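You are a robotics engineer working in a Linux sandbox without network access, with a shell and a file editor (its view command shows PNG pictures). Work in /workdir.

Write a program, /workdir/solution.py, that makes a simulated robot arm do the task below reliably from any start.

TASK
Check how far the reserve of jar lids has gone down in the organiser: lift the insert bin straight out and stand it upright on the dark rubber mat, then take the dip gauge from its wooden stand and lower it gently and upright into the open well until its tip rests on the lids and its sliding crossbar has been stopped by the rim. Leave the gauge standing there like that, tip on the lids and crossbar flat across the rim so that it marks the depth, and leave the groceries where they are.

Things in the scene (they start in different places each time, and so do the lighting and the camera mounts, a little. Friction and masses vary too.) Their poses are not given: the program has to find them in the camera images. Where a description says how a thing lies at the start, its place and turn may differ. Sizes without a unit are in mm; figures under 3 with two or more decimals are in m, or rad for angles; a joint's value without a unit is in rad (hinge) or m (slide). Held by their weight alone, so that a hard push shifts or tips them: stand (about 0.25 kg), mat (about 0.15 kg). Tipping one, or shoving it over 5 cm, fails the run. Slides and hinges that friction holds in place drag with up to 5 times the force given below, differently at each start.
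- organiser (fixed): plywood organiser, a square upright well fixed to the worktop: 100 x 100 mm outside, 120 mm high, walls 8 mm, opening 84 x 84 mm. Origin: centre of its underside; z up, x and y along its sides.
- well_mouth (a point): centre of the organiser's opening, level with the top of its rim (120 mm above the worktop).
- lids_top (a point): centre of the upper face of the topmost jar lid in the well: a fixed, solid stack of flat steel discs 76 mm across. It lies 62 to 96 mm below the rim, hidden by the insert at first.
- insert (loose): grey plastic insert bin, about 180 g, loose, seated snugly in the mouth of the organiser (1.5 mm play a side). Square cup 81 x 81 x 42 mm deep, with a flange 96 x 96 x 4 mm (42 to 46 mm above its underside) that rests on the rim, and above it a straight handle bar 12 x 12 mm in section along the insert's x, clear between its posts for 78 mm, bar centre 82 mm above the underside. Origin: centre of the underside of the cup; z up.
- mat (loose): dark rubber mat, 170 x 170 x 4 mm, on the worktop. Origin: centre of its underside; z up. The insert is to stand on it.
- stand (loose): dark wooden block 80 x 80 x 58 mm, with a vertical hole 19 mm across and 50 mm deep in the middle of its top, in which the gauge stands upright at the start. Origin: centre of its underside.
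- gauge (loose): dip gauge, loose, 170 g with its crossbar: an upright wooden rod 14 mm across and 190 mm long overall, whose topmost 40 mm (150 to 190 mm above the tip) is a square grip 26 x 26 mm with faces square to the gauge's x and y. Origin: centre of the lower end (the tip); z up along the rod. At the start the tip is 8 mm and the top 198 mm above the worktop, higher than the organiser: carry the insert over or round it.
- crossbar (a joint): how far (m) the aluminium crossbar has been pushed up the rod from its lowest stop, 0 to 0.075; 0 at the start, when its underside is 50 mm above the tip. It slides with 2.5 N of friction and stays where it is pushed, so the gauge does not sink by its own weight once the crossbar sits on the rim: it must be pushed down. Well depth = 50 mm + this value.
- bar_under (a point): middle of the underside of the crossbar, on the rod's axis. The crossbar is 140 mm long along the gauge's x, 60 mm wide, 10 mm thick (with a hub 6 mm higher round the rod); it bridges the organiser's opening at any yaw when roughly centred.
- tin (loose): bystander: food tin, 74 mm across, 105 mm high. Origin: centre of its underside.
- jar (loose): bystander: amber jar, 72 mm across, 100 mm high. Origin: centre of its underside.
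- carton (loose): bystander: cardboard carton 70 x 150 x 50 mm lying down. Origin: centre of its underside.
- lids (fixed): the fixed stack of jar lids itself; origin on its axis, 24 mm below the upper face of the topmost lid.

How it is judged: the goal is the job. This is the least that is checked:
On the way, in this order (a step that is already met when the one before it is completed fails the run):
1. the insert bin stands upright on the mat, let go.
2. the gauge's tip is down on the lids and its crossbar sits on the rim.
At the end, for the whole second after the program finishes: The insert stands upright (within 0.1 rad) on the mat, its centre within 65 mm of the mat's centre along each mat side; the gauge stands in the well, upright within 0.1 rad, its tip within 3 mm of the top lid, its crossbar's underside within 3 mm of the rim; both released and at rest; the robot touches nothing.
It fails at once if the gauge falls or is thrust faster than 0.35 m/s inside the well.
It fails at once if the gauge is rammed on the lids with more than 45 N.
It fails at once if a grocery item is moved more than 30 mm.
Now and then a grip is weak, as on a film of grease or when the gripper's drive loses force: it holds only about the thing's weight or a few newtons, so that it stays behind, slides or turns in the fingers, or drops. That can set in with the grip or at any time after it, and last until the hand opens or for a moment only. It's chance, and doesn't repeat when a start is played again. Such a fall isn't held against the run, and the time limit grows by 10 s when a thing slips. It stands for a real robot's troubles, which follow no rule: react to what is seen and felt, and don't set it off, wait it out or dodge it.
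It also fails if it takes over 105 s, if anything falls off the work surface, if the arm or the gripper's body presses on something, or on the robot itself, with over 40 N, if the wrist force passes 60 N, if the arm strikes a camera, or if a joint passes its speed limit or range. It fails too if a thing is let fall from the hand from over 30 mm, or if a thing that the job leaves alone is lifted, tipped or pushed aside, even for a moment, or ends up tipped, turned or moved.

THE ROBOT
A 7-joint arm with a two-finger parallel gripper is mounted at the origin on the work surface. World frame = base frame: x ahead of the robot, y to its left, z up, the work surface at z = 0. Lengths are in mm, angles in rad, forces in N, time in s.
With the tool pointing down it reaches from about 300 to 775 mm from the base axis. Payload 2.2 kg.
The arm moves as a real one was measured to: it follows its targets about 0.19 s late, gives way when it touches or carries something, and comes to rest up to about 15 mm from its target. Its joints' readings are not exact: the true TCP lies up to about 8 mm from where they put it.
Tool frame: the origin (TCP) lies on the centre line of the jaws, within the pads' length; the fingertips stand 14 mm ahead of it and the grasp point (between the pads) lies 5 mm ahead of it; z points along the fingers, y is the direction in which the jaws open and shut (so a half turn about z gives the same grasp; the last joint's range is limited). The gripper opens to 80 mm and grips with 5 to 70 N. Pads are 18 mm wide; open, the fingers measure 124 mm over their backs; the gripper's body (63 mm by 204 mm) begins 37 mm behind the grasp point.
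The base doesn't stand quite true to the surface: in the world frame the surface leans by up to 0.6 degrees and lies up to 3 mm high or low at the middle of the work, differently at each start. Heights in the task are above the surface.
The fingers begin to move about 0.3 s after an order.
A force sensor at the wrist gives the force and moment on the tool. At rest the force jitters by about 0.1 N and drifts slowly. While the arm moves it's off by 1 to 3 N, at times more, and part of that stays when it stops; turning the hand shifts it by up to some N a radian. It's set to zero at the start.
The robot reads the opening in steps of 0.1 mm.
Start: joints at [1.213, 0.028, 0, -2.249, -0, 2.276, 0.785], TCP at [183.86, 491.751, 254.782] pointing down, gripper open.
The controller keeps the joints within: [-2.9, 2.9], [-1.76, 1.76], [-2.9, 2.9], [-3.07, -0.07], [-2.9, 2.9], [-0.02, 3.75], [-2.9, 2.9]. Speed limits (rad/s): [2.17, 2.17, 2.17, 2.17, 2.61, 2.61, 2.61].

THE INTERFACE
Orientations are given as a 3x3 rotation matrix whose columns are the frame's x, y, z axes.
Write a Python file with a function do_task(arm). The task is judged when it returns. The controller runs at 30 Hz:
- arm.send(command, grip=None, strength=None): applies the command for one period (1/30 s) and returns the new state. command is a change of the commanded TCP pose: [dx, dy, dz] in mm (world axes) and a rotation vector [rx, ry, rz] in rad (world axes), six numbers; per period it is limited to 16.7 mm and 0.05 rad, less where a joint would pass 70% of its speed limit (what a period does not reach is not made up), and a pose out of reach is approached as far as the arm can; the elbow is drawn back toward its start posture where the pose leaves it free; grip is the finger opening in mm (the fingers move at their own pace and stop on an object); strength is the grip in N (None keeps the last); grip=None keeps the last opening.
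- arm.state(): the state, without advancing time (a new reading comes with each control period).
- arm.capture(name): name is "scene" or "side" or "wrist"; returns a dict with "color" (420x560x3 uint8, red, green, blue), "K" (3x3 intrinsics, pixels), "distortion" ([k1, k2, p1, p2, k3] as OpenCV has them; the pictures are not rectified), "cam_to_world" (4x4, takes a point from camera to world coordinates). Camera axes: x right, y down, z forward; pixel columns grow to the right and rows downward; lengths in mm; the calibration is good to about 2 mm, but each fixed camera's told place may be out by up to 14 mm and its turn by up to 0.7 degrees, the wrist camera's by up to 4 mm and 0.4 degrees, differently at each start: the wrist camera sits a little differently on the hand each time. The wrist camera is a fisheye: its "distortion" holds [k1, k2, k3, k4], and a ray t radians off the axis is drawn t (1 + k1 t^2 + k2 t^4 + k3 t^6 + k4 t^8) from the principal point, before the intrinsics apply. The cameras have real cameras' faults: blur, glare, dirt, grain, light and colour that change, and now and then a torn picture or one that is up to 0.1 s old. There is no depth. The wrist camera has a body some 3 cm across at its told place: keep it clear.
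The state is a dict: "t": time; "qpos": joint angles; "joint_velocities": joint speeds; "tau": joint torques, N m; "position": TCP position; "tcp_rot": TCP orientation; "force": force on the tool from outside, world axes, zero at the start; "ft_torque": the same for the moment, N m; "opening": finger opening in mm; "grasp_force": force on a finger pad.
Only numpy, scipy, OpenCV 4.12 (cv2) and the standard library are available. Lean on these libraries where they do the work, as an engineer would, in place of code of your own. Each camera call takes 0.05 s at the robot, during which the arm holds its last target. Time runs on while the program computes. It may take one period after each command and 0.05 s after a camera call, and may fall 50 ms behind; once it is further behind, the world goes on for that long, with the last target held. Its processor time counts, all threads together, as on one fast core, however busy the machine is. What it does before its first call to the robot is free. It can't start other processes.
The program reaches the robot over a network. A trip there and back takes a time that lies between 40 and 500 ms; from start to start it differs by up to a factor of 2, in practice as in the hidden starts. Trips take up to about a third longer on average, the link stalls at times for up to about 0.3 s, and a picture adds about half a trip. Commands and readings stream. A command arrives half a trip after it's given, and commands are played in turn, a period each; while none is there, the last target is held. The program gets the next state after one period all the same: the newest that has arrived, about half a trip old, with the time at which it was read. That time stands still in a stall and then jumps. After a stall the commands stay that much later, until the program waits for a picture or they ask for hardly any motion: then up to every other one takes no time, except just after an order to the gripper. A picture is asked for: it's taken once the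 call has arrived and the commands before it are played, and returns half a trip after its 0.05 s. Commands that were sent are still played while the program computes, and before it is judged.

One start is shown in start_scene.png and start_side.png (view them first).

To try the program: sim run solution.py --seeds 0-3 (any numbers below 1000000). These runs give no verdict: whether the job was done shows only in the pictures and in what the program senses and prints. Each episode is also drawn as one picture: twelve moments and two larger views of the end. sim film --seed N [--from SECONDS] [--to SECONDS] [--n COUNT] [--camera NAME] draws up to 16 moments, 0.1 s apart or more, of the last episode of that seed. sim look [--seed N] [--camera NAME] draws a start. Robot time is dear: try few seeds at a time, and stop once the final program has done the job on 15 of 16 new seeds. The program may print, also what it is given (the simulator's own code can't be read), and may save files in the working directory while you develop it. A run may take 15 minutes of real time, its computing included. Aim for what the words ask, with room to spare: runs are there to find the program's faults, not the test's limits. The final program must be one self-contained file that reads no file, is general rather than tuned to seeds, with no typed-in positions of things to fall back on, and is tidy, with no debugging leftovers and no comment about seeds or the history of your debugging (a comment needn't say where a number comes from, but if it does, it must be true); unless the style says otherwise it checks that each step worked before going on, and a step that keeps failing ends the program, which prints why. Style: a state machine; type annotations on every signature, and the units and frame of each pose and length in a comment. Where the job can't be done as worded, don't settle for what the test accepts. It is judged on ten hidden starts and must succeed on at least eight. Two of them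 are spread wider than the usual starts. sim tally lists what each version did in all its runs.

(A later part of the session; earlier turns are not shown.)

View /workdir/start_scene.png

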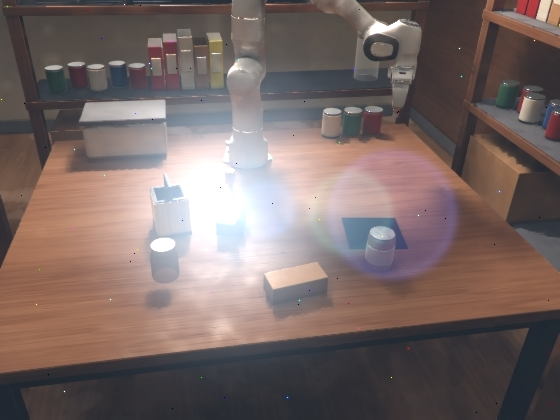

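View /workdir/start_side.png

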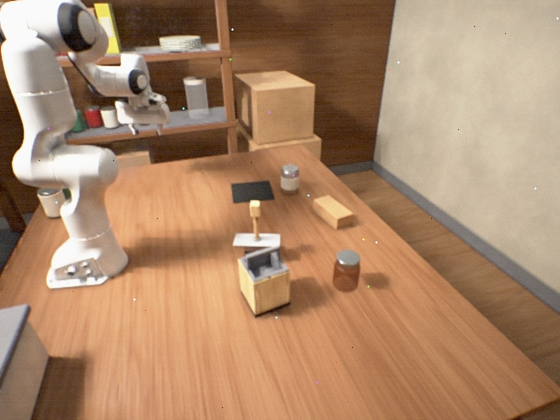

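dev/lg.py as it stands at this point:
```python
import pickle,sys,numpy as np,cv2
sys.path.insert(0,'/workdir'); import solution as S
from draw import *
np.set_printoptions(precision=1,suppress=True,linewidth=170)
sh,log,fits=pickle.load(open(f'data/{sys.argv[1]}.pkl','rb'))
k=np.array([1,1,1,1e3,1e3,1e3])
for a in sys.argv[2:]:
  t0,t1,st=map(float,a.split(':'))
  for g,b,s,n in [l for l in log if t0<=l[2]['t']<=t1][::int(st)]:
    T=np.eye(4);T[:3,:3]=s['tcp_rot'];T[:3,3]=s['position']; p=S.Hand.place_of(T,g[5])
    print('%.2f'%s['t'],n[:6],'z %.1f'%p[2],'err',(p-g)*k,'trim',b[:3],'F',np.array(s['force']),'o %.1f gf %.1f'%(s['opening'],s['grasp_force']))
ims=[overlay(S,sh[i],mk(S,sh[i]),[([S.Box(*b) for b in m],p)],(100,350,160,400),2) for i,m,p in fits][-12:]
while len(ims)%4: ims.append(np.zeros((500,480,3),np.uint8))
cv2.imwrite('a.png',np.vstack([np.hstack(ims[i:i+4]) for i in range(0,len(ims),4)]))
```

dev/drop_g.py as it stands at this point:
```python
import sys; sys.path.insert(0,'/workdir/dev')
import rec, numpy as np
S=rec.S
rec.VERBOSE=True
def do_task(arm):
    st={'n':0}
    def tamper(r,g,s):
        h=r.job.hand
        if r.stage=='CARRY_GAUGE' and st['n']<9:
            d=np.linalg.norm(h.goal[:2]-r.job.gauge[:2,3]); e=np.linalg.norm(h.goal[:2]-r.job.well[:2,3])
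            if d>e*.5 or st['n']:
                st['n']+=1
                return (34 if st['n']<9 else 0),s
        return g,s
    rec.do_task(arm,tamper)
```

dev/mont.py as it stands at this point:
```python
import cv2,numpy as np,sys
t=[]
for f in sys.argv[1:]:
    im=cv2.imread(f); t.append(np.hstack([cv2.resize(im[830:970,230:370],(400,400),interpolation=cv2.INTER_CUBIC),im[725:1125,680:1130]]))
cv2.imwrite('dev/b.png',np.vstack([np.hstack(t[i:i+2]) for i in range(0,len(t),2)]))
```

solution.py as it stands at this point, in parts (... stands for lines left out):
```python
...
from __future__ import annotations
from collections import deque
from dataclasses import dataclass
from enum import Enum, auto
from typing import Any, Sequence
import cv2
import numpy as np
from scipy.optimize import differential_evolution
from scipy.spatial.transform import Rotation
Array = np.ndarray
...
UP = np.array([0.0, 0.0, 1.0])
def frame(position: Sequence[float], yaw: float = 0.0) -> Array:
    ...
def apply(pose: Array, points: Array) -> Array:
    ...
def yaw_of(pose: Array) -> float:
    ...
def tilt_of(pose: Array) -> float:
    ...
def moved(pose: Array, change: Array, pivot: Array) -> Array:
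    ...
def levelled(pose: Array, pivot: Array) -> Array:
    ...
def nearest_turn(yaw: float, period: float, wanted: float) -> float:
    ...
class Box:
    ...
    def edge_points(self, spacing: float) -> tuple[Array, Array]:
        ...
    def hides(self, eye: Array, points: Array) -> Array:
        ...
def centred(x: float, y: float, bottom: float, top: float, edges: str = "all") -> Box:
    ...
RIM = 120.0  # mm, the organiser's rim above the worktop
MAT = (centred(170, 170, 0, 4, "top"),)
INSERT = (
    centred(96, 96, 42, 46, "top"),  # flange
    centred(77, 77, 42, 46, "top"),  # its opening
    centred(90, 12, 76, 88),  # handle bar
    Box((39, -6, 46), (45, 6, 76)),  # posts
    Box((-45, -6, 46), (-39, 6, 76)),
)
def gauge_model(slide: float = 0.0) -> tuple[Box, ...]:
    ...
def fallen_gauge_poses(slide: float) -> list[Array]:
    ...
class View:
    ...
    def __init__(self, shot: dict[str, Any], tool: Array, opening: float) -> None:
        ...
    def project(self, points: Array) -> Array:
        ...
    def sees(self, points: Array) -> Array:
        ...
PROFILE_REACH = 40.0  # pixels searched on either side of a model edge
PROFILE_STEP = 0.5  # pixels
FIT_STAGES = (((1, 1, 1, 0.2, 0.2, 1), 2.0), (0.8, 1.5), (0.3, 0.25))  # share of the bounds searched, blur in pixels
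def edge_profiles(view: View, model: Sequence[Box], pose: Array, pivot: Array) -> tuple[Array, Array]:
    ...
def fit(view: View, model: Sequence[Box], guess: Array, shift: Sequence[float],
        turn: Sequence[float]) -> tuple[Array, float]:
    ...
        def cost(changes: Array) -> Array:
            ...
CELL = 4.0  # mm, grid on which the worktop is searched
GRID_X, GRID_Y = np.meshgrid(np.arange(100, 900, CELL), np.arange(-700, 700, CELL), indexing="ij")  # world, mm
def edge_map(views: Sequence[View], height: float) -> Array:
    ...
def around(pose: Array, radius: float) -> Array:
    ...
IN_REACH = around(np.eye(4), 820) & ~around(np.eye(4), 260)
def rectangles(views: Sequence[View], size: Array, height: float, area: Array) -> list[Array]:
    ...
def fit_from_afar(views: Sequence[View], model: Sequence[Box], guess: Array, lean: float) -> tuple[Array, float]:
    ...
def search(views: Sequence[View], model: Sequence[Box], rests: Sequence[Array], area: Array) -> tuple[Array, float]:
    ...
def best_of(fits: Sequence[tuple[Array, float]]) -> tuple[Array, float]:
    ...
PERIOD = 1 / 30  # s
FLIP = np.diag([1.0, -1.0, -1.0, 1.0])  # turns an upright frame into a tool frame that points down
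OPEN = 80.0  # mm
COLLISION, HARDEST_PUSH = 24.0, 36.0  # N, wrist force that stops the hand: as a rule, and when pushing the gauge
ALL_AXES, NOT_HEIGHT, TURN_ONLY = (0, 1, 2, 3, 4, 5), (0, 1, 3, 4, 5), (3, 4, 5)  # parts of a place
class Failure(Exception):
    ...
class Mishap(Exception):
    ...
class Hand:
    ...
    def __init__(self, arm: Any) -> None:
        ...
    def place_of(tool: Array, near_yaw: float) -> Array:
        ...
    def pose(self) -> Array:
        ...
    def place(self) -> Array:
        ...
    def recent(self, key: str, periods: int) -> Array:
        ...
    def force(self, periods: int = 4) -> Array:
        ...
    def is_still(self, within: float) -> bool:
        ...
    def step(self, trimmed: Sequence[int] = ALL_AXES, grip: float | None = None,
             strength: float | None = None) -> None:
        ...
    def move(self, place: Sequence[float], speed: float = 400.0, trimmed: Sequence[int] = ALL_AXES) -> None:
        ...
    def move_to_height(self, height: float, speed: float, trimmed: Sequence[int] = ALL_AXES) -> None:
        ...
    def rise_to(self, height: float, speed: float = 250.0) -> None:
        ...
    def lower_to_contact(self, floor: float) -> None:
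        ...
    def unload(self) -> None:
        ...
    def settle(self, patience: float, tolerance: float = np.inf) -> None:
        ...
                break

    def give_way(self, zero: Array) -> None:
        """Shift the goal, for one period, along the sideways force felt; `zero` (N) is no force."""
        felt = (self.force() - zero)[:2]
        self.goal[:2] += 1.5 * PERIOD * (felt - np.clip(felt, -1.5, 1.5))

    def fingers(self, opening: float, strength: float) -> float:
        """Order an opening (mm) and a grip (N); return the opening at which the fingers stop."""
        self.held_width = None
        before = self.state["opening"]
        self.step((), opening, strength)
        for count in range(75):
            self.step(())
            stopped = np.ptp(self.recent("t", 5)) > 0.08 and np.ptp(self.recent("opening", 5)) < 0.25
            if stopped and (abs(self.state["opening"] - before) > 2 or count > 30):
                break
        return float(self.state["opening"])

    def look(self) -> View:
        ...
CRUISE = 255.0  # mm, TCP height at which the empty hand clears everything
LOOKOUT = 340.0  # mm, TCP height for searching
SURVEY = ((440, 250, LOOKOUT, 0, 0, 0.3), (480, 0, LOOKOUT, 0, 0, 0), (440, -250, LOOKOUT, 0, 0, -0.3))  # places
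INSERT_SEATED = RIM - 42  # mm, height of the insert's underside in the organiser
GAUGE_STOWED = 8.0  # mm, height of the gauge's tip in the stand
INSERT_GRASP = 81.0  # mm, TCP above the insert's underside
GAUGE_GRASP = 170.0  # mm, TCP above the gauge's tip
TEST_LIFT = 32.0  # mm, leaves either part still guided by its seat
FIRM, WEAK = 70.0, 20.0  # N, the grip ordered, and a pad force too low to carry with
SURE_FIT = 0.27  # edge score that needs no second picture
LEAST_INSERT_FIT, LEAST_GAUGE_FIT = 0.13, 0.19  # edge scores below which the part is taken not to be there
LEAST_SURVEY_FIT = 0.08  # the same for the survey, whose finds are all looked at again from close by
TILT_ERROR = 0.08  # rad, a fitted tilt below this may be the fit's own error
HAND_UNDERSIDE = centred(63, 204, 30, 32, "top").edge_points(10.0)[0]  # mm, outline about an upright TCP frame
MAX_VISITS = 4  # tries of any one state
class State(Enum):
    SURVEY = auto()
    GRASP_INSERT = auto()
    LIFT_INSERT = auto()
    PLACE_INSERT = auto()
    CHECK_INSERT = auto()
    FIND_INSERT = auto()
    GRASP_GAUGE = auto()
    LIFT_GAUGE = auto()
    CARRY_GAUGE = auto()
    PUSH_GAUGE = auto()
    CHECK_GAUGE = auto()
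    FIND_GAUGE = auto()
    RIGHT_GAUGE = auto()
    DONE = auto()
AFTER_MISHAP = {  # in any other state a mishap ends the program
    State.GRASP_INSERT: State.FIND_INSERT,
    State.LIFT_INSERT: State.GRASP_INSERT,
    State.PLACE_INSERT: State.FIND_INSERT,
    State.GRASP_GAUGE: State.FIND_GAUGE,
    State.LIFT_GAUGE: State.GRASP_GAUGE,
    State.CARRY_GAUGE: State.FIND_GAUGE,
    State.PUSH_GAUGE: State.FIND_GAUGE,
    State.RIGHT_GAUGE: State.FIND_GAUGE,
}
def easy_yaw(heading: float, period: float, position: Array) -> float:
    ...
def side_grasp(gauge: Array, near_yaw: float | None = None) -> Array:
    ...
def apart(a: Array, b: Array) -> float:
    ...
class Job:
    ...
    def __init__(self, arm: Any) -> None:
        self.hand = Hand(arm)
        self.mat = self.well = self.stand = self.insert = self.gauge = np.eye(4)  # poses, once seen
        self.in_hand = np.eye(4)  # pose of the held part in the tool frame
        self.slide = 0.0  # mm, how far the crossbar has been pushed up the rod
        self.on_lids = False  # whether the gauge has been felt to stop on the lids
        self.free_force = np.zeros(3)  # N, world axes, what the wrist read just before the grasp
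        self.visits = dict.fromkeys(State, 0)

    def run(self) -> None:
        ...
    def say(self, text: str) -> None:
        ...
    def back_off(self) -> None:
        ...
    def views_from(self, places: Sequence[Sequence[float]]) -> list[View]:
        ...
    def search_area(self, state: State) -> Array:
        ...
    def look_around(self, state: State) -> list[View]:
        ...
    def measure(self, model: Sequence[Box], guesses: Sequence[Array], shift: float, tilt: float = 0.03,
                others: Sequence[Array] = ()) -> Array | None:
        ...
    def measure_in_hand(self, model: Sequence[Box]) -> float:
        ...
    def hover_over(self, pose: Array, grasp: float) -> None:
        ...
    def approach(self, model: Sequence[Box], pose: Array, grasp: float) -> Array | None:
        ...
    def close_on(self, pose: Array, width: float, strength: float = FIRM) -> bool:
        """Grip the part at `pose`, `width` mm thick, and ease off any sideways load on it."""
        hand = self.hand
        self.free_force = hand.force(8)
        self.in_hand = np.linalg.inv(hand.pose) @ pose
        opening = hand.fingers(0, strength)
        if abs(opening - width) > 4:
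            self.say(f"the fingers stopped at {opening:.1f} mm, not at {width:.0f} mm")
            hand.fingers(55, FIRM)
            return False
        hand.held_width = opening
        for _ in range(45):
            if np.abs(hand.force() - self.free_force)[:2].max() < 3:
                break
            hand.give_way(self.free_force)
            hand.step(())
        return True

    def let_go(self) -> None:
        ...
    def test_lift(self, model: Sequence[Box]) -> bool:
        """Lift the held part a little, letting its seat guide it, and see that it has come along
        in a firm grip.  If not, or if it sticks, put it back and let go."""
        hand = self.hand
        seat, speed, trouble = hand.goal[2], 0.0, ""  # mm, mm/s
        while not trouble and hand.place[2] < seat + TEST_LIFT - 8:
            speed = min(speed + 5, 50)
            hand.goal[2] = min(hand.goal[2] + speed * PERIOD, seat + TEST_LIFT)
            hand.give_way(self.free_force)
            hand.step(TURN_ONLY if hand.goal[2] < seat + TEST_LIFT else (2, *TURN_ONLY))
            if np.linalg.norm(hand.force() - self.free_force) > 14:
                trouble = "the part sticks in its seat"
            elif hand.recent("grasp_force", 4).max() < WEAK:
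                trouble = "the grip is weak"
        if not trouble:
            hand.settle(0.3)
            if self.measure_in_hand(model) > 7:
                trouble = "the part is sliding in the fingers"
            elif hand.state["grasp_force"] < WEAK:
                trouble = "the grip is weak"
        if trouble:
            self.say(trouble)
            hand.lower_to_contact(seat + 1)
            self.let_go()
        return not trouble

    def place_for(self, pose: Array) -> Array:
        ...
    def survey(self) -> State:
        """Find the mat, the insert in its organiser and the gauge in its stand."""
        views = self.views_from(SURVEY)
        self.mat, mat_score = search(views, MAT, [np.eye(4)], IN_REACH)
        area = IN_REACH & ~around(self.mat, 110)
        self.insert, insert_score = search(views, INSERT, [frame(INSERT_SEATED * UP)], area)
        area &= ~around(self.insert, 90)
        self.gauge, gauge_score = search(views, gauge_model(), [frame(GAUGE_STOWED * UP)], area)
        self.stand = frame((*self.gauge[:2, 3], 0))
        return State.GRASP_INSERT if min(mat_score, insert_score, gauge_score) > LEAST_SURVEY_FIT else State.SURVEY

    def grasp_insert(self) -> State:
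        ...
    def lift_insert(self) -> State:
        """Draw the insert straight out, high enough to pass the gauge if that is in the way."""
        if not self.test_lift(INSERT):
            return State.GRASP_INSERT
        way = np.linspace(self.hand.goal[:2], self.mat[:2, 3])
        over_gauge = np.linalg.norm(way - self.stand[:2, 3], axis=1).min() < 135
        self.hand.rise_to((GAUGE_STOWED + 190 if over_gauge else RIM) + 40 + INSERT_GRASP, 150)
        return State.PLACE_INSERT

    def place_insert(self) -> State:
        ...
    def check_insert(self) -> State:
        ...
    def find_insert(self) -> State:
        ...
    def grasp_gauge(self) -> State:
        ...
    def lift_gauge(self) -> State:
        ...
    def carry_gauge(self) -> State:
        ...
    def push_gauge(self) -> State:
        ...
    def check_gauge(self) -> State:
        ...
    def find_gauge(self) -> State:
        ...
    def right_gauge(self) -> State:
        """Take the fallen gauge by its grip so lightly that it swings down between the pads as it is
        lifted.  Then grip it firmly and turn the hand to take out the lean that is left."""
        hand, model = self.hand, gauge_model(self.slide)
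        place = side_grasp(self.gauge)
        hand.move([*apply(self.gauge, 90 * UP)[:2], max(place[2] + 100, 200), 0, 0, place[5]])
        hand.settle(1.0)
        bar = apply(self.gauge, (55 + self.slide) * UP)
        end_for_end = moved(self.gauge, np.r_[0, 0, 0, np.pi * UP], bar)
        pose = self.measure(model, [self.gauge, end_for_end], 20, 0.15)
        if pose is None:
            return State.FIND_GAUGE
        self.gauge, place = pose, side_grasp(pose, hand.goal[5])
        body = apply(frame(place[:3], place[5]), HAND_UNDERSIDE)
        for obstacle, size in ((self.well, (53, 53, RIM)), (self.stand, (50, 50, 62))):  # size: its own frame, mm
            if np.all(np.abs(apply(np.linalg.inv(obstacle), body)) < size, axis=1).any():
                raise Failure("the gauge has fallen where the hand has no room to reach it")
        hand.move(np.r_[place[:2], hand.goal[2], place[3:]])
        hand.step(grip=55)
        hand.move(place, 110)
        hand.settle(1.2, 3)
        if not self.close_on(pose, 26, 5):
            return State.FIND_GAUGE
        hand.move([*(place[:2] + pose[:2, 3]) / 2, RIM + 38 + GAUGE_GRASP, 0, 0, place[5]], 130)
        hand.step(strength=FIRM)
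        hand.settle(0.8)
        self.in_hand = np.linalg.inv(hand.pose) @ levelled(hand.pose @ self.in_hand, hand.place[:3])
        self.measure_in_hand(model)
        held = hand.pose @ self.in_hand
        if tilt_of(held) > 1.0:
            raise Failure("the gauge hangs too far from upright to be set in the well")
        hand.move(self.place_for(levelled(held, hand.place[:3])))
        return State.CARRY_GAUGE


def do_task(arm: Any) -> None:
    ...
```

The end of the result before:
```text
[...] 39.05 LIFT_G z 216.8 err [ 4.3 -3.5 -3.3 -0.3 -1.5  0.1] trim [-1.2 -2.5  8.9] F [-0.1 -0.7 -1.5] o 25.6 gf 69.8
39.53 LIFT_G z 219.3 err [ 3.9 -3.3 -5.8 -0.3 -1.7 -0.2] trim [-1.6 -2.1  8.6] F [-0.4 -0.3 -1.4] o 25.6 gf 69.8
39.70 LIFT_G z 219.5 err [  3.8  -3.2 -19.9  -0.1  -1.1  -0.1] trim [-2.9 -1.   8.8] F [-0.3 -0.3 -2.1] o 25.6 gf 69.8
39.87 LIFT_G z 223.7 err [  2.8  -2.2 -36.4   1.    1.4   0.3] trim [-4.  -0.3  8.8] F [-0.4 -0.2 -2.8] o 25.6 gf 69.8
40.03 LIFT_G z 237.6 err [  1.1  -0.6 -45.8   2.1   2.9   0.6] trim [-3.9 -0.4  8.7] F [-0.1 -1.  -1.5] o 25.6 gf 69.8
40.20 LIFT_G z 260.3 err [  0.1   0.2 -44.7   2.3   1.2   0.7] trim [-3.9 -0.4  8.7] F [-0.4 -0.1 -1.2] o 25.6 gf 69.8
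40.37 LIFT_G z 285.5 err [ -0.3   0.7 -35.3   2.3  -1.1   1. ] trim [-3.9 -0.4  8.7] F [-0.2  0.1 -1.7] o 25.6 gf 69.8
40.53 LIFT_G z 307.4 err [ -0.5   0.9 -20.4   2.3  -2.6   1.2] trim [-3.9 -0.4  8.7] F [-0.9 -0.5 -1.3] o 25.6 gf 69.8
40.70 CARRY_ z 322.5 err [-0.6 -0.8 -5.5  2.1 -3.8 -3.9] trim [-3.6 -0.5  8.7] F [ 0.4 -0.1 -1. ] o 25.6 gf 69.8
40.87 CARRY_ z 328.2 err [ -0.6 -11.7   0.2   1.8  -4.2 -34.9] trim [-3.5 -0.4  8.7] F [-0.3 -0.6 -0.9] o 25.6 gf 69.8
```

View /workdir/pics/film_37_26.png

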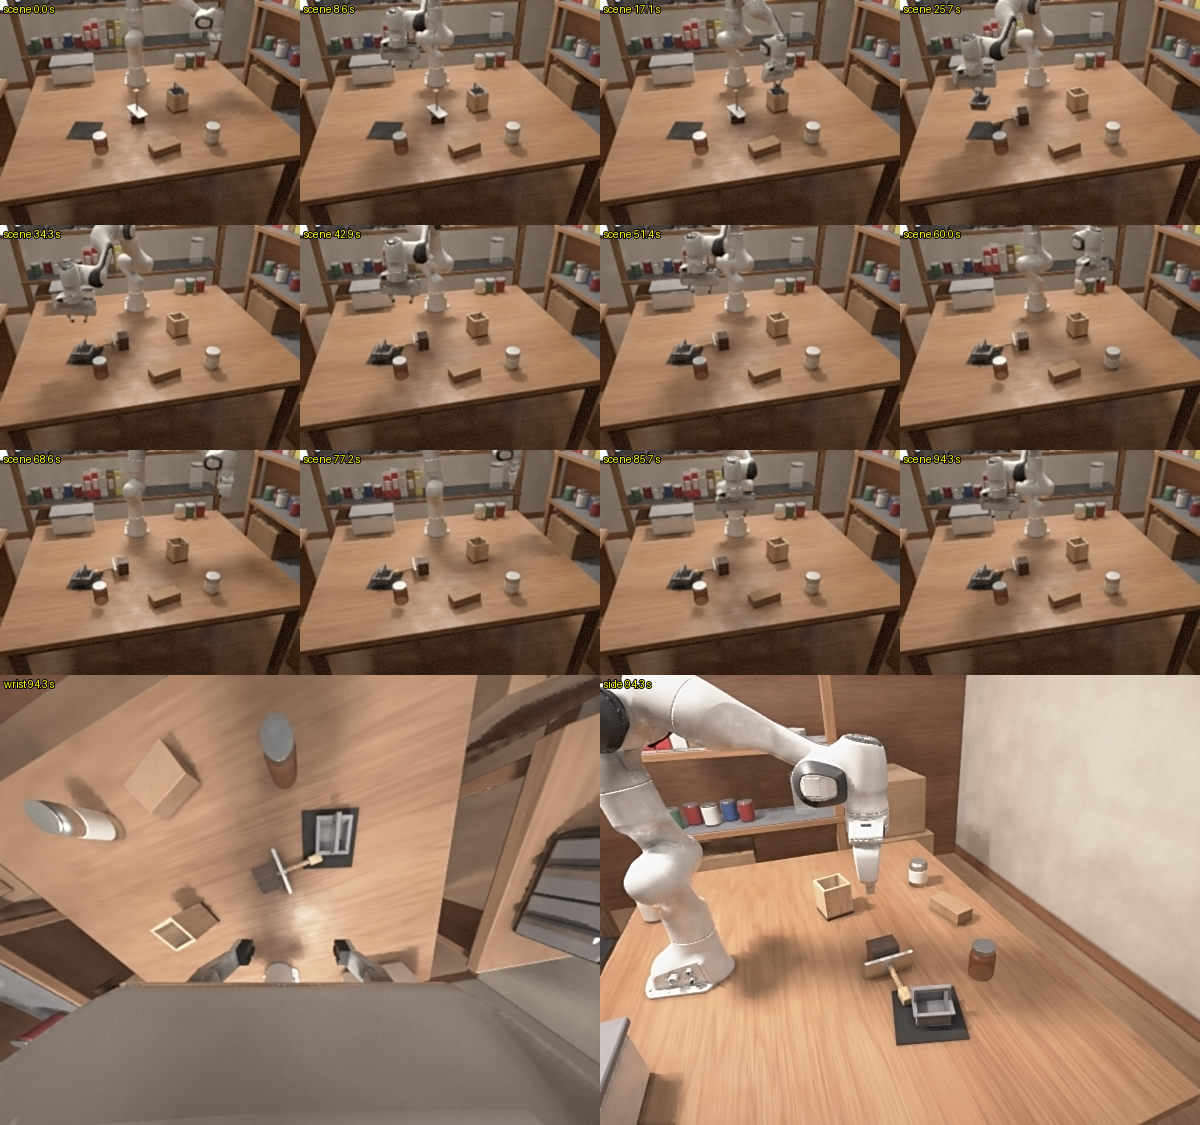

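```bash
cd /workdir/dev; python3 - <<'EOF'
import pickle,glob,numpy as np
np.set_printoptions(precision=1,suppress=True,linewidth=160)
rows=[]
for f in sorted(glob.glob('data/r2[2-4]*.pkl'))+sorted(glob.glob('data/r219*.pkl')):
    sh,log,fits=pickle.load(open(f,'rb'))
    i=[k for k,l in enumerate(log) if l[3]=='LIFT_GAUGE']
    if len(i)<60: continue
    L=log[i[0]:i[0]+50]; s0=L[0][2]; p0=s0['position']; u=p0[:2]/np.hypot(*p0[:2]); t=np.array([-u[1],u[0]])
    tip=lambda s:(s['position']+s['tcp_rot'][:,2]*150)[:2]
    rows.append([np.hypot(*p0[:2])]+[(tip(L[k][2])-tip(s0))@u for k in (18,24,30,36,42,49)]+[(tip(L[42][2])-tip(s0))@t,L[0][1][:2]@u]+[L[k][2]['position'][2]-p0[2] for k in (18,24,30,36)])
for r in sorted(rows): print(np.array(r))
EOF
```

```text
[432.7   0.    1.8   5.7   6.4   5.2   0.4   0.3   1.7   0.1   2.5  10.8  21.4]
[494.5   0.1   2.2   3.6   3.2   2.3   0.4  -0.9   0.4   0.1   3.5  11.6  21.5]
[500.4   0.2   1.8   3.8   3.9   3.3   2.3  -2.2   1.9   0.1   2.6  10.7  19.8]
[527.2   0.1   1.5   3.    2.7   2.    1.2   1.5   1.6   0.1   2.7  10.7  19.3]
[527.9   0.4   3.1   3.    2.5   2.    1.1   1.4   1.4   0.6   6.1  15.3  22.1]
[533.5   0.5   3.3   3.6   3.3   2.6   1.6  -2.2   2.    0.6   6.   15.4  21.9]
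[535.2   0.3   4.    6.2   6.5   6.2   5.9  -1.6   4.3   0.2   2.8   9.1  18.5]
[563.4   0.9   5.2   8.    8.2   7.9   7.3  -0.2   6.4   0.6   3.6  11.2  18.6]
[577.4   0.3   3.2   4.2   3.8   3.3   2.2  -0.1   1.6   0.4   5.7  15.1  22. ]
[602.8   0.2   2.7   7.2   8.5   8.4   8.2   0.1   7.8   0.1   1.9   6.3  15.2]
[604.5   2.7   7.2   7.8   7.6   7.4   6.9  -0.2   5.    1.9   6.6  15.6  21.8]
[605.6   3.    7.4   8.    7.8   7.6   7.8  -0.1   6.7   2.2   6.7  15.7  21.8]
[610.7   0.    1.3   4.6   4.5   3.1   0.5   1.1   1.8   0.1   2.8  11.3  20.8]
[610.7   0.1   1.4   3.6   3.3   2.8   1.4   1.1   1.8   0.2   2.9  11.5  20.2]
[614.5   0.2   2.5   4.1   3.8   2.6   0.7   1.    1.9   0.5   5.3  14.6  22. ]
[654.5   1.8   7.    9.    8.7   8.4   7.6  -0.1   6.3   1.4   5.8  14.2  21.5]
```

```bash
cd /workdir; cp solution.py dev/v12.py; python3 - <<'EOF'
s=open('solution.py').read()
def rep(a,b,n=1):
    global s
    assert s.count(a)==n,(a,s.count(a)); s=s.replace(a,b)
rep('''    def fingers(self''','''    def trim_for_rising(self) -> None:
        """Ease the trim, for one period, towards 3 mm inward: joint friction pushes a rising hand outward."""
        outward = self.goal[:2] / np.linalg.norm(self.goal[:2])
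        self.trim[:2] -= 4 * PERIOD * (self.trim[:2] @ outward + 3) * outward

    def fingers(self''')
rep('''            hand.give_way(self.free_force)
            hand.step(TURN_ONLY if''','''            hand.trim_for_rising()
            hand.give_way(self.free_force)
            hand.step(TURN_ONLY if''')
rep('''        self.stand = frame((*self.gauge[:2, 3], 0))
''','''        self.stand, self.stand_is_sure = frame((*self.gauge[:2, 3], 0)), gauge_score > SURE_FIT
''')
rep('''        self.in_hand = np.eye(4)''','''        self.stand_is_sure = False  # whether the survey saw the gauge clearly
        self.in_hand = np.eye(4)''')
rep("over_gauge = np.linalg.norm(","over_gauge = not self.stand_is_sure or np.linalg.norm(")
rep("high enough to pass the gauge if that is in the way","high enough to pass the gauge if that may be in the way")
rep("hand.move([*apply(self.gauge, 90 * UP)[:2], max(place[2] + 100, 200), 0, 0, place[5]])","hand.move([*apply(self.gauge, 90 * UP)[:2], CRUISE, 0, 0, place[5]])")
open('solution.py','w').write(s)
EOF
cp dev/rec.py dev/rec2.py; echo "# lift" >> dev/rec2.py; sim run dev/rec2.py --seeds 4,23 | grep -E "ran|reads|saved|grip|Stop" | tee dev/out.txt; sim tally | tail -1; cd dev; for f in $(grep -o 'r[0-9]*_[0-9]*' out.txt); do python3 lg.py $f 30:50:6 | grep LIFT_G | cut -c1-110; echo; done
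```

```text
seed 4: ran (57.75 s, 4.22 s of it while the program computed)
     54.9 s  the gauge reads 89 mm, 8 mm off centre, tilt 0.04 rad, crossbar -0 mm above the rim
    saved r25039_693
seed 23: ran (65.63 s, 5.47 s of it while the program computed)
     16.3 s  the grip is weak
     62.5 s  the gauge reads 89 mm, 9 mm off centre, tilt 0.04 rad, crossbar 1 mm above the rim
    saved r25050_692
The program as it stands hasn't run.
39.33 LIFT_G z 181.0 err [-0.2  0.2 -2.5 -0.9 -0.4  0. ] trim [-0.2 -3.1 -0.3] F [-0.4  0.8  0.7] o 25.6 gf 69
39.53 LIFT_G z 181.0 err [ -0.2   0.2 -10.8  -0.9  -0.4   0.1] trim [-2.4 -1.4 -0.3] F [-0.3  0.9  0.6] o 25.6
39.73 LIFT_G z 181.0 err [ -0.2   0.2 -20.9  -0.9  -0.3   0. ] trim [-3.3 -0.7 -0.3] F [-0.1  1.   1.4] o 25.6
39.93 LIFT_G z 181.2 err [ -0.2   0.1 -30.6  -1.2  -0.6   0. ] trim [-3.7 -0.4 -0.3] F [ 0.2  0.5 -1.8] o 25.6
40.13 LIFT_G z 185.7 err [  0.6  -0.7 -27.3  -4.5  -7.2   0.2] trim [-3.8 -0.3  1. ] F [-0.   0.4 -2.2] o 25.6
40.34 LIFT_G z 195.5 err [  0.8  -0.4 -17.5  -6.2 -12.5   0.6] trim [-3.9 -0.2  4. ] F [-0.3  0.4 -1.6] o 25.6
40.53 LIFT_G z 203.4 err [  0.3  -0.2  -9.6  -6.6 -15.    0.5] trim [-3.9 -0.2  3.9] F [ 0.   0.5 -1.7] o 25.6
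40.73 LIFT_G z 205.4 err [ -0.3   0.3  -7.6  -5.2 -13.1   0.5] trim [-3.9 -0.2  7.5] F [ 0.3  0.3 -2. ] o 25.6
40.93 LIFT_G z 205.8 err [-1.2  1.1 -7.2 -2.9 -8.5  0.4] trim [-3.4 -0.7  9.8] F [ 0.4  0.3 -1.9] o 25.6 gf 69
41.61 LIFT_G z 212.5 err [-1.   0.9 -5.1  0.9  0.2  0.1] trim [-3.1 -1.   7.8] F [ 0.3  0.5 -2. ] o 25.6 gf 69
41.81 LIFT_G z 212.5 err [ -1.    0.9 -21.6   0.8   0.2   0.1] trim [-2.8 -1.2  8.9] F [ 0.   0.6 -2. ] o 25.6
42.01 LIFT_G z 218.4 err [ -0.4   0.5 -40.6   1.2   1.4   0.5] trim [-2.5 -1.5  8.9] F [-0.   0.5 -2. ] o 25.6
42.21 LIFT_G z 239.6 err [  0.7  -0.2 -46.9   2.3   2.3   0.7] trim [-2.6 -1.5  8.5] F [-0.1 -0.7 -2.1] o 25.6
42.41 LIFT_G z 268.0 err [  1.1  -0.5 -42.4   2.   -0.5   0.8] trim [-2.6 -1.5  8.5] F [-0.1  0.8 -2.2] o 25.6
42.61 LIFT_G z 294.8 err [  0.8  -0.2 -30.2   2.1  -2.    1. ] trim [-2.6 -1.5  8.5] F [-0.2 -0.8 -1.7] o 25.6

46.73 LIFT_G z 188.9 err [-1.1  1.1 -2.3 -0.7 -0.7  0.1] trim [-1.5 -2.1  0.8] F [-0.8 -0.3  1.1] o 25.6 gf 69
46.93 LIFT_G z 188.9 err [ -1.1   1.1 -11.3  -0.8  -0.6   0.1] trim [-2.9 -0.9  0.8] F [-0.7 -0.2  1.8] o 25.6
47.13 LIFT_G z 189.2 err [ -1.1   1.  -21.   -1.2  -0.9   0.1] trim [-3.5 -0.4  0.8] F [-0.6 -0.6 -1.6] o 25.6
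47.33 LIFT_G z 194.3 err [ -0.3   0.2 -25.4  -4.5  -8.7   0.2] trim [-3.7 -0.2  0.8] F [-0.6 -0.  -1.5] o 25.6
47.53 LIFT_G z 203.8 err [ -0.3   0.5 -15.9  -5.5 -13.2   0.6] trim [-3.8 -0.1  0.8] F [-0.6 -0.  -1.8] o 25.6
47.73 LIFT_G z 211.1 err [ -1.1   1.2  -8.7  -5.  -14.    0.5] trim [-3.9 -0.   0.8] F [-0.1 -0.4 -1.1] o 25.6
47.93 LIFT_G z 211.3 err [-1.9  1.9 -8.5 -3.2 -9.6  0.3] trim [-3.9 -0.   1.8] F [-0.1 -0.4 -1.7] o 25.6 gf 69
48.13 LIFT_G z 211.1 err [-2.4  2.4 -8.6 -1.8 -5.7  0.3] trim [-3.9 -0.   6.5] F [-0.2 -0.7 -1.3] o 25.6 gf 69
48.33 LIFT_G z 213.1 err [-2.   2.1 -6.6 -0.6 -2.5  0.3] trim [-3.2 -0.7  8. ] F [-0.2 -0.7 -1.4] o 25.6 gf 69
48.53 LIFT_G z 216.5 err [-1.3  1.5 -3.3 -0.3 -1.9  0.2] trim [-2.6 -1.4  8.9] F [-0.  -0.4 -1.5] o 25.6 gf 69
48.97 LIFT_G z 218.8 err [-0.6  0.5 -5.8 -0.2 -1.5  0. ] trim [-3.  -1.   8.9] F [-0.3 -0.6 -1.2] o 25.6 gf 69
49.17 LIFT_G z 219.1 err [ -0.6   0.6 -22.5   0.1  -0.4   0.1] trim [-2.5 -1.5  9.1] F [-0.5 -0.7 -2. ] o 25.6
49.37 LIFT_G z 227.3 err [  0.1   0.3 -39.7   1.4   2.6   0.4] trim [-2.5 -1.6  9. ] F [ 0.1  0.1 -2.3] o 25.6
49.57 LIFT_G z 249.2 err [  1.2  -0.7 -44.9   2.    2.2   0.6] trim [-2.7 -1.5  9. ] F [-0.  -0.1 -1.8] o 25.6
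49.77 LIFT_G z 277.7 err [  1.2  -0.7 -38.2   2.   -0.1   0.8] trim [-2.7 -1.5  9. ] F [ 0.8 -1.7 -0.9] o 25.6
49.97 LIFT_G z 304.7 err [  0.8  -0.3 -22.5   2.1  -1.8   1. ] trim [-2.7 -1.5  9. ] F [-0.5 -0.6 -0.8] o 25.6
```

```bash
cd /workdir; sim run dev/drop_g.py --seeds 12 | grep -v fit | tail -14; sim run solution.py --seeds 300-315 > dev/out.txt; grep -v "printed:" dev/out.txt | grep -Ev "s  (SURVEY|GRASP_|LIFT_|PLACE_|CHECK_|CARRY_|PUSH_)|drawn" | sed 's/(forces.*limit)//'; sim tally | tail -4; F=($(grep -o '/workdir/pics/film.*png' dev/out.txt)); python3 dev/mont.py ${F[@]:0:8}; cp dev/b.png dev/a.png; python3 dev/mont.py ${F[@]:8:8}
```

View /workdir/dev/a.png

View /workdir/dev/b.png

```text
     30.2 s  the insert stands -3, -0 mm from the middle of the mat
     30.2 s  GRASP_GAUGE
     36.7 s  LIFT_GAUGE
     39.9 s  CARRY_GAUGE
     41.6 s  the part has left the fingers
     42.2 s  FIND_GAUGE
     47.9 s  RIGHT_GAUGE
     67.8 s  CARRY_GAUGE
     73.2 s  PUSH_GAUGE
     79.9 s  CHECK_GAUGE
     80.6 s  the gauge reads 83 mm, 6 mm off centre, tilt 0.02 rad, crossbar -2 mm above the rim
    saved r25222_3035
seed 12 drawn, picture: /workdir/pics/film_78_12.png
1 run
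seed 300: ran (66.75 s, 5.71 s of it while the program computed)
  peaks : {'wrist_N': 22.84, 'joint_speed': 0.42}
     27.7 s  the insert stands -6, -1 mm from the middle of the mat
     37.6 s  the grip is weak
     63.6 s  the gauge reads 86 mm, 10 mm off centre, tilt 0.05 rad, crossbar -2 mm above the rim
seed 301: ran (59.82 s, 5.1 s of it while the program computed)
  peaks : {'wrist_N': 21.01, 'joint_speed': 0.45}
     32.6 s  the insert stands 2, 2 mm from the middle of the mat
     56.9 s  the gauge reads 92 mm, 7 mm off centre, tilt 0.02 rad, crossbar -2 mm above the rim
seed 302: ran (58.59 s, 5.36 s of it while the program computed)
  peaks : {'wrist_N': 20.19, 'joint_speed': 0.28}
     30.7 s  the insert stands -1, -2 mm from the middle of the mat
     55.7 s  the gauge reads 92 mm, 12 mm off centre, tilt 0.06 rad, crossbar -0 mm above the rim
seed 303: ran (58.04 s, 5.17 s of it while the program computed)
  peaks : {'wrist_N': 23.1, 'joint_speed': 0.5}
     31.5 s  the insert stands 4, -5 mm from the middle of the mat
     55.2 s  the gauge reads 83 mm, 10 mm off centre, tilt 0.05 rad, crossbar -1 mm above the rim
seed 304: ran (57.63 s, 5.42 s of it while the program computed)
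  peaks : {'wrist_N': 22.51, 'joint_speed': 0.34}
     31.4 s  the insert stands 4, -11 mm from the middle of the mat
     54.8 s  the gauge reads 86 mm, 9 mm off centre, tilt 0.02 rad, crossbar -3 mm above the rim
seed 305: ran (61.63 s, 5.91 s of it while the program computed)
  peaks : {'wrist_N': 20.58, 'joint_speed': 0.55}
     33.2 s  the insert stands 8, -5 mm from the middle of the mat
     58.0 s  the gauge reads 92 mm, 9 mm off centre, tilt 0.03 rad, crossbar -3 mm above the rim
seed 306: ran (57.86 s, 5.61 s of it while the program computed)
  peaks : {'wrist_N': 23.14, 'joint_speed': 0.5}
     29.8 s  the insert stands -0, 9 mm from the middle of the mat
     54.7 s  the gauge reads 89 mm, 1 mm off centre, tilt 0.01 rad, crossbar -4 mm above the rim
seed 307: ran (55.66 s, 5.79 s of it while the program computed)
  peaks : {'wrist_N': 19.17, 'joint_speed': 0.45}
     29.4 s  the insert stands -14, 3 mm from the middle of the mat
     52.4 s  the gauge reads 65 mm, 11 mm off centre, tilt 0.02 rad, crossbar -4 mm above the rim
seed 308: ran (56.6 s, 3.67 s of it while the program computed)
  peaks : {'wrist_N': 19.7, 'joint_speed': 0.56}
     29.4 s  the insert stands -3, -14 mm from the middle of the mat
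     54.0 s  the gauge reads 68 mm, 6 mm off centre, tilt 0.03 rad, crossbar -3 mm above the rim
seed 309: ran (60.13 s, 3.48 s of it while the program computed)
  peaks : {'wrist_N': 20.21, 'joint_speed': 0.31}
     34.0 s  the insert stands -8, -1 mm from the middle of the mat
     57.8 s  the gauge reads 83 mm, 15 mm off centre, tilt 0.06 rad, crossbar 2 mm above the rim
seed 310: ran (54.54 s, 4.88 s of it while the program computed)
  peaks : {'wrist_N': 19.94, 'joint_speed': 0.34}
     28.2 s  the insert stands 10, -2 mm from the middle of the mat
     52.2 s  the gauge reads 71 mm, 14 mm off centre, tilt 0.05 rad, crossbar 1 mm above the rim
seed 311: ran (54.64 s, 4.68 s of it while the program computed)
  peaks : {'wrist_N': 20.51, 'joint_speed': 0.34}
     27.5 s  the insert stands -8, -5 mm from the middle of the mat
     52.1 s  the gauge reads 80 mm, 9 mm off centre, tilt 0.04 rad, crossbar -0 mm above the rim
seed 312: ran (58.35 s, 4.28 s of it while the program computed)
  peaks : {'wrist_N': 20.27, 'joint_speed': 0.55}
     32.1 s  the insert stands 11, -3 mm from the middle of the mat
     55.6 s  the gauge reads 89 mm, 11 mm off centre, tilt 0.04 rad, crossbar -2 mm above the rim
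seed 313: ran (56.86 s, 5.4 s of it while the program computed)
  peaks : {'wrist_N': 23.18, 'joint_speed': 0.25}
     29.6 s  the insert stands -0, -6 mm from the middle of the mat
     54.1 s  the gauge reads 80 mm, 14 mm off centre, tilt 0.07 rad, crossbar 0 mm above the rim
seed 314: ran (56.38 s, 4.15 s of it while the program computed)
  peaks : {'wrist_N': 20.33, 'joint_speed': 0.34}
     28.8 s  the insert stands 0, -10 mm from the middle of the mat
     53.6 s  the gauge reads 68 mm, 8 mm off centre, tilt 0.02 rad, crossbar -2 mm above the rim
seed 315: ran (58.07 s, 4.79 s of it while the program computed)
  peaks : {'wrist_N': 20.84, 'joint_speed': 0.28}
     30.4 s  the insert stands 11, -4 mm from the middle of the mat
     55.3 s  the gauge reads 74 mm, 8 mm off centre, tilt 0.04 rad, crossbar -0 mm above the rim
16 run
version 12, solution.py: 16 runs, on seeds 200-215; peak wrist force 24 N, highest fall 0 mm, largest shift of a thing to be left alone 6 mm
version 13, dev/half.py: 3 runs, on seeds 0-2; peak wrist force 18 N, highest fall 0 mm, largest shift of a thing to be left alone 0 mm
version 14, dev/rec2.py: 2 runs, on seeds 4,23; peak wrist force 20 N, highest fall 0 mm, largest shift of a thing to be left alone 1 mm
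version 15, solution.py as it stands: 16 runs, on seeds 300-315; peak wrist force 23 N, highest fall 0 mm, largest shift of a thing to be left alone 5 mm
```

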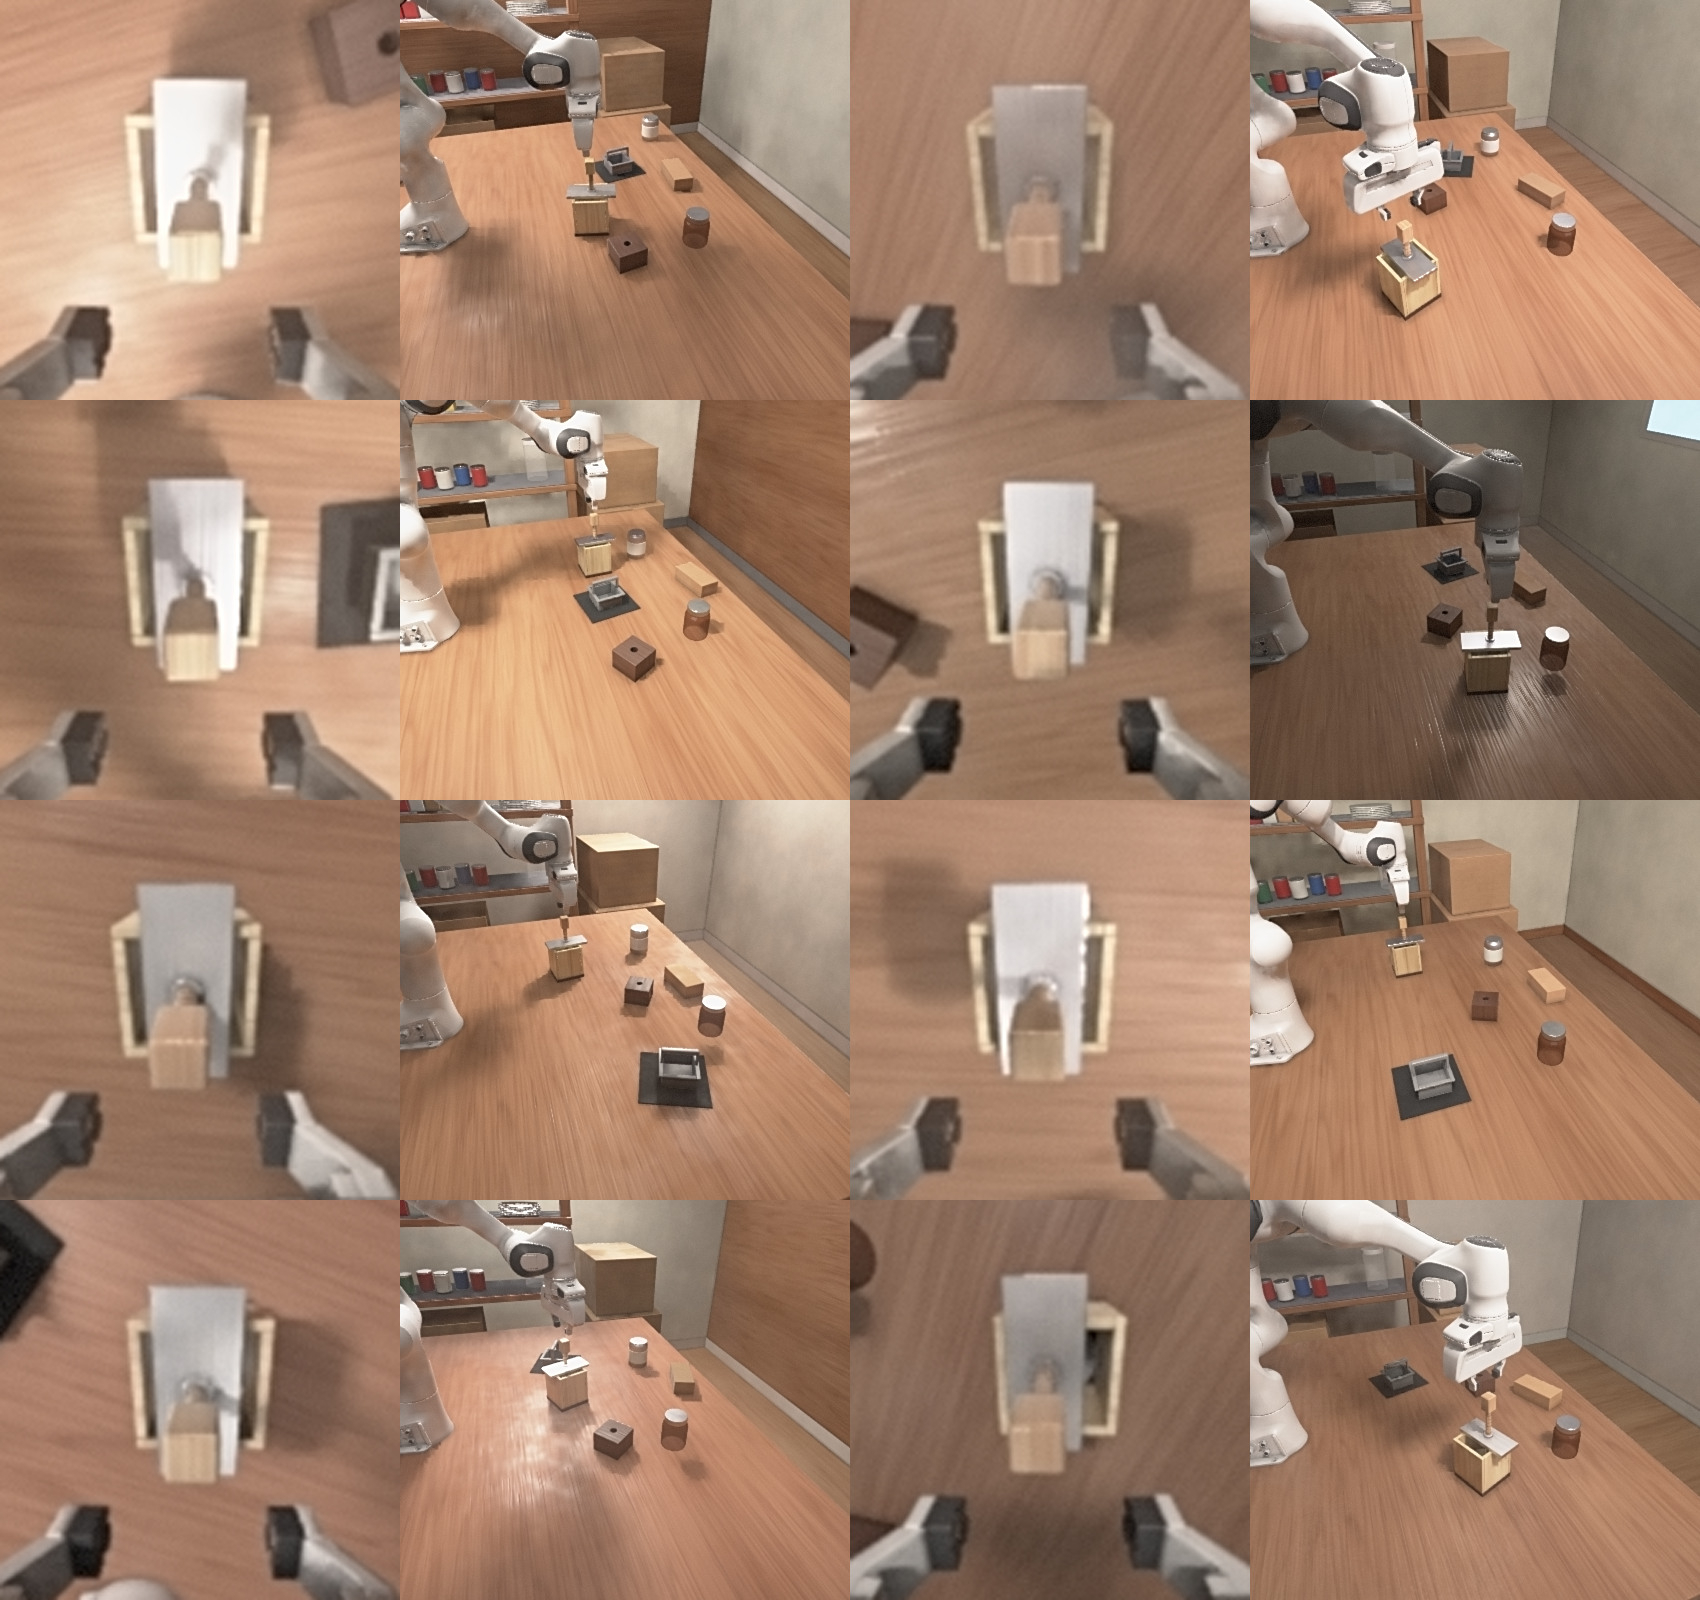

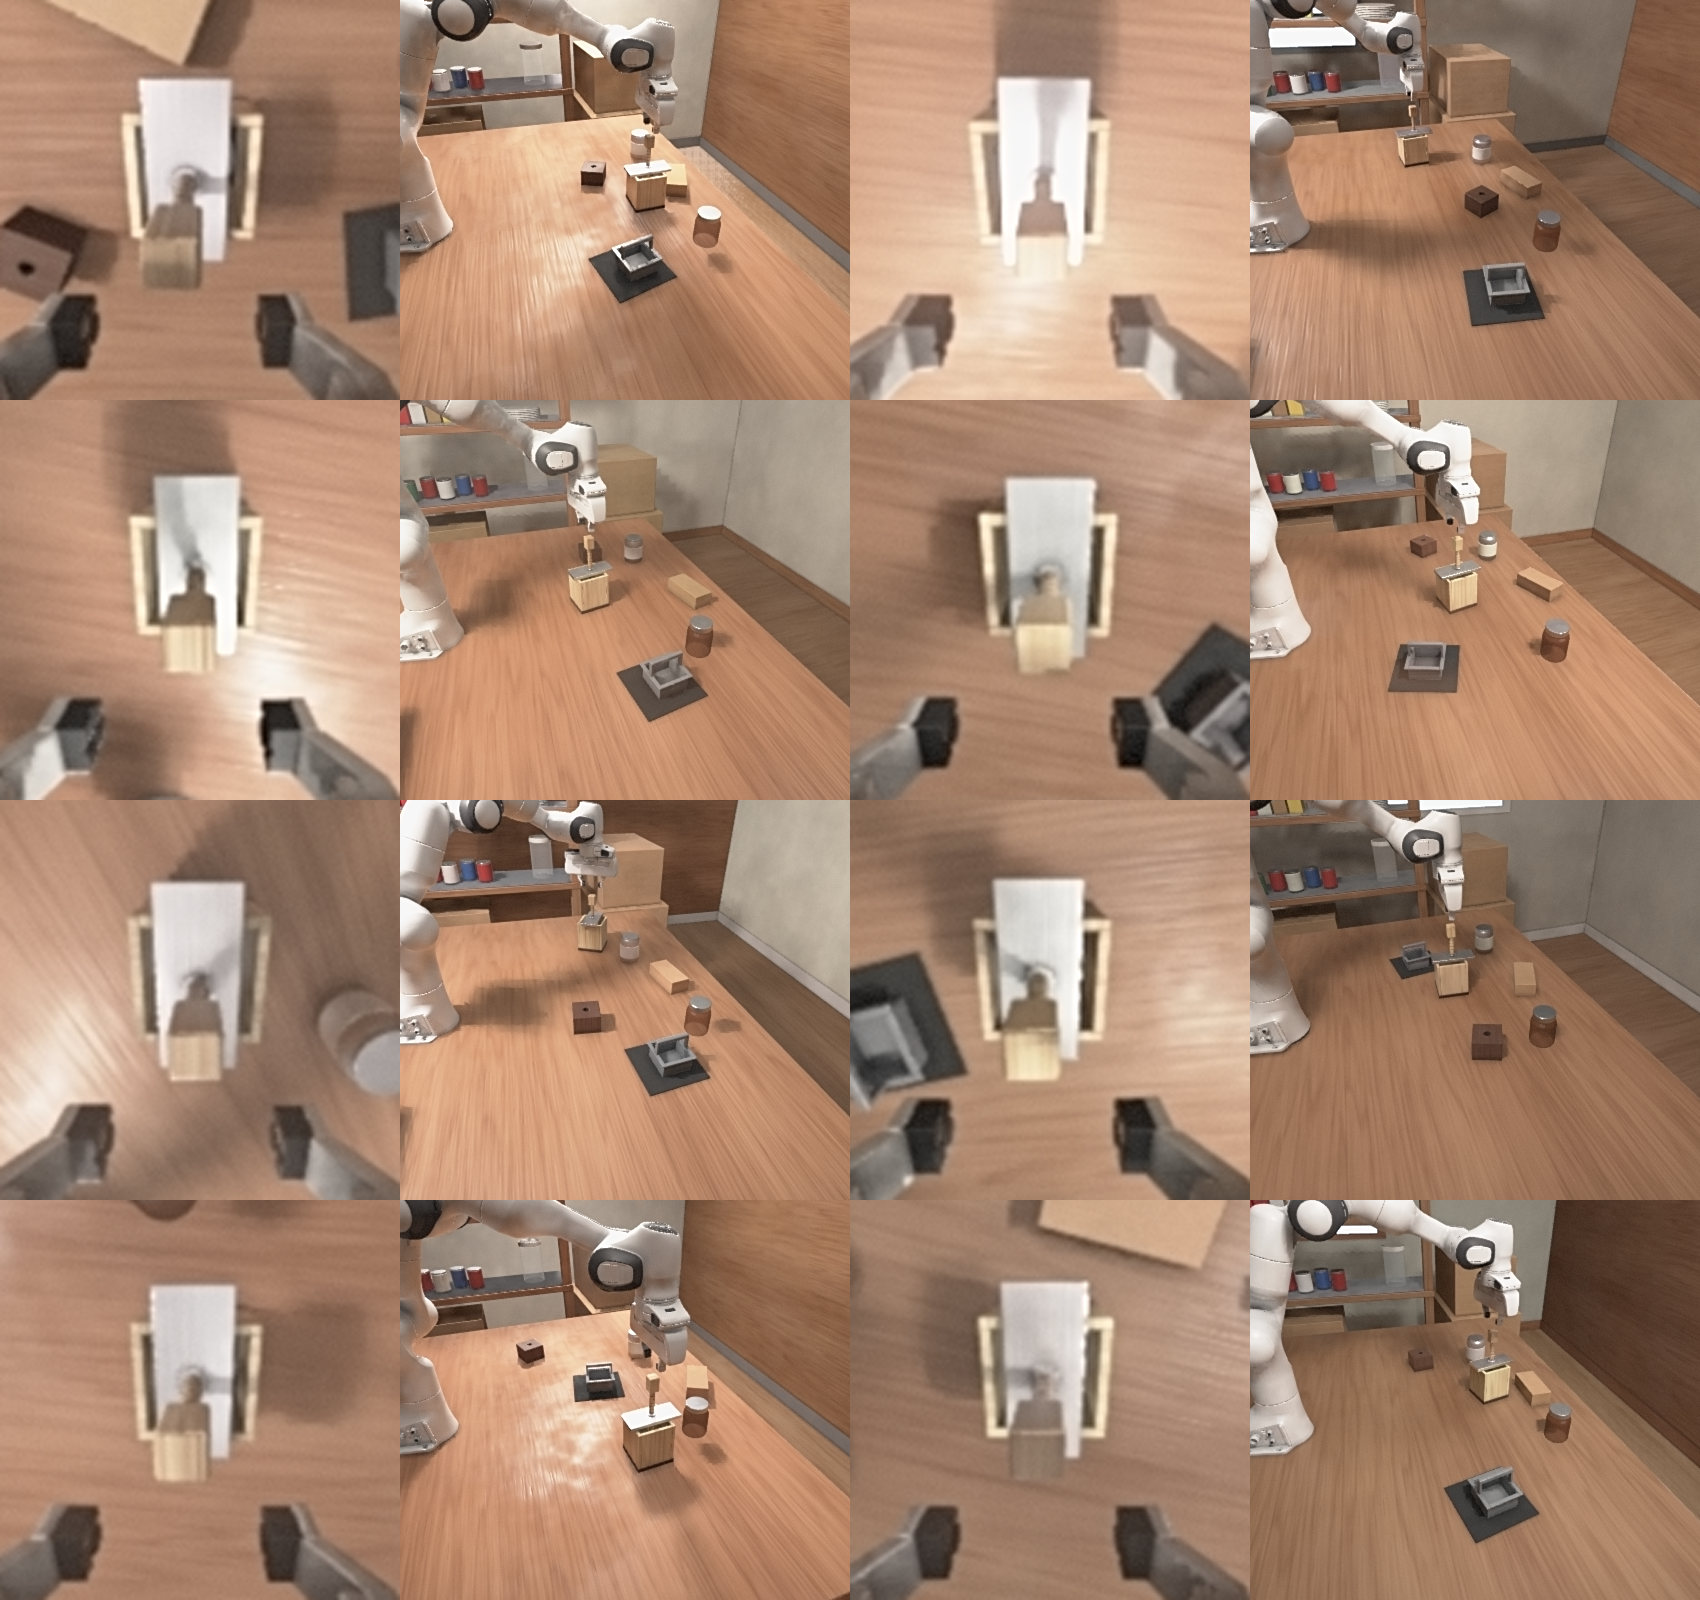

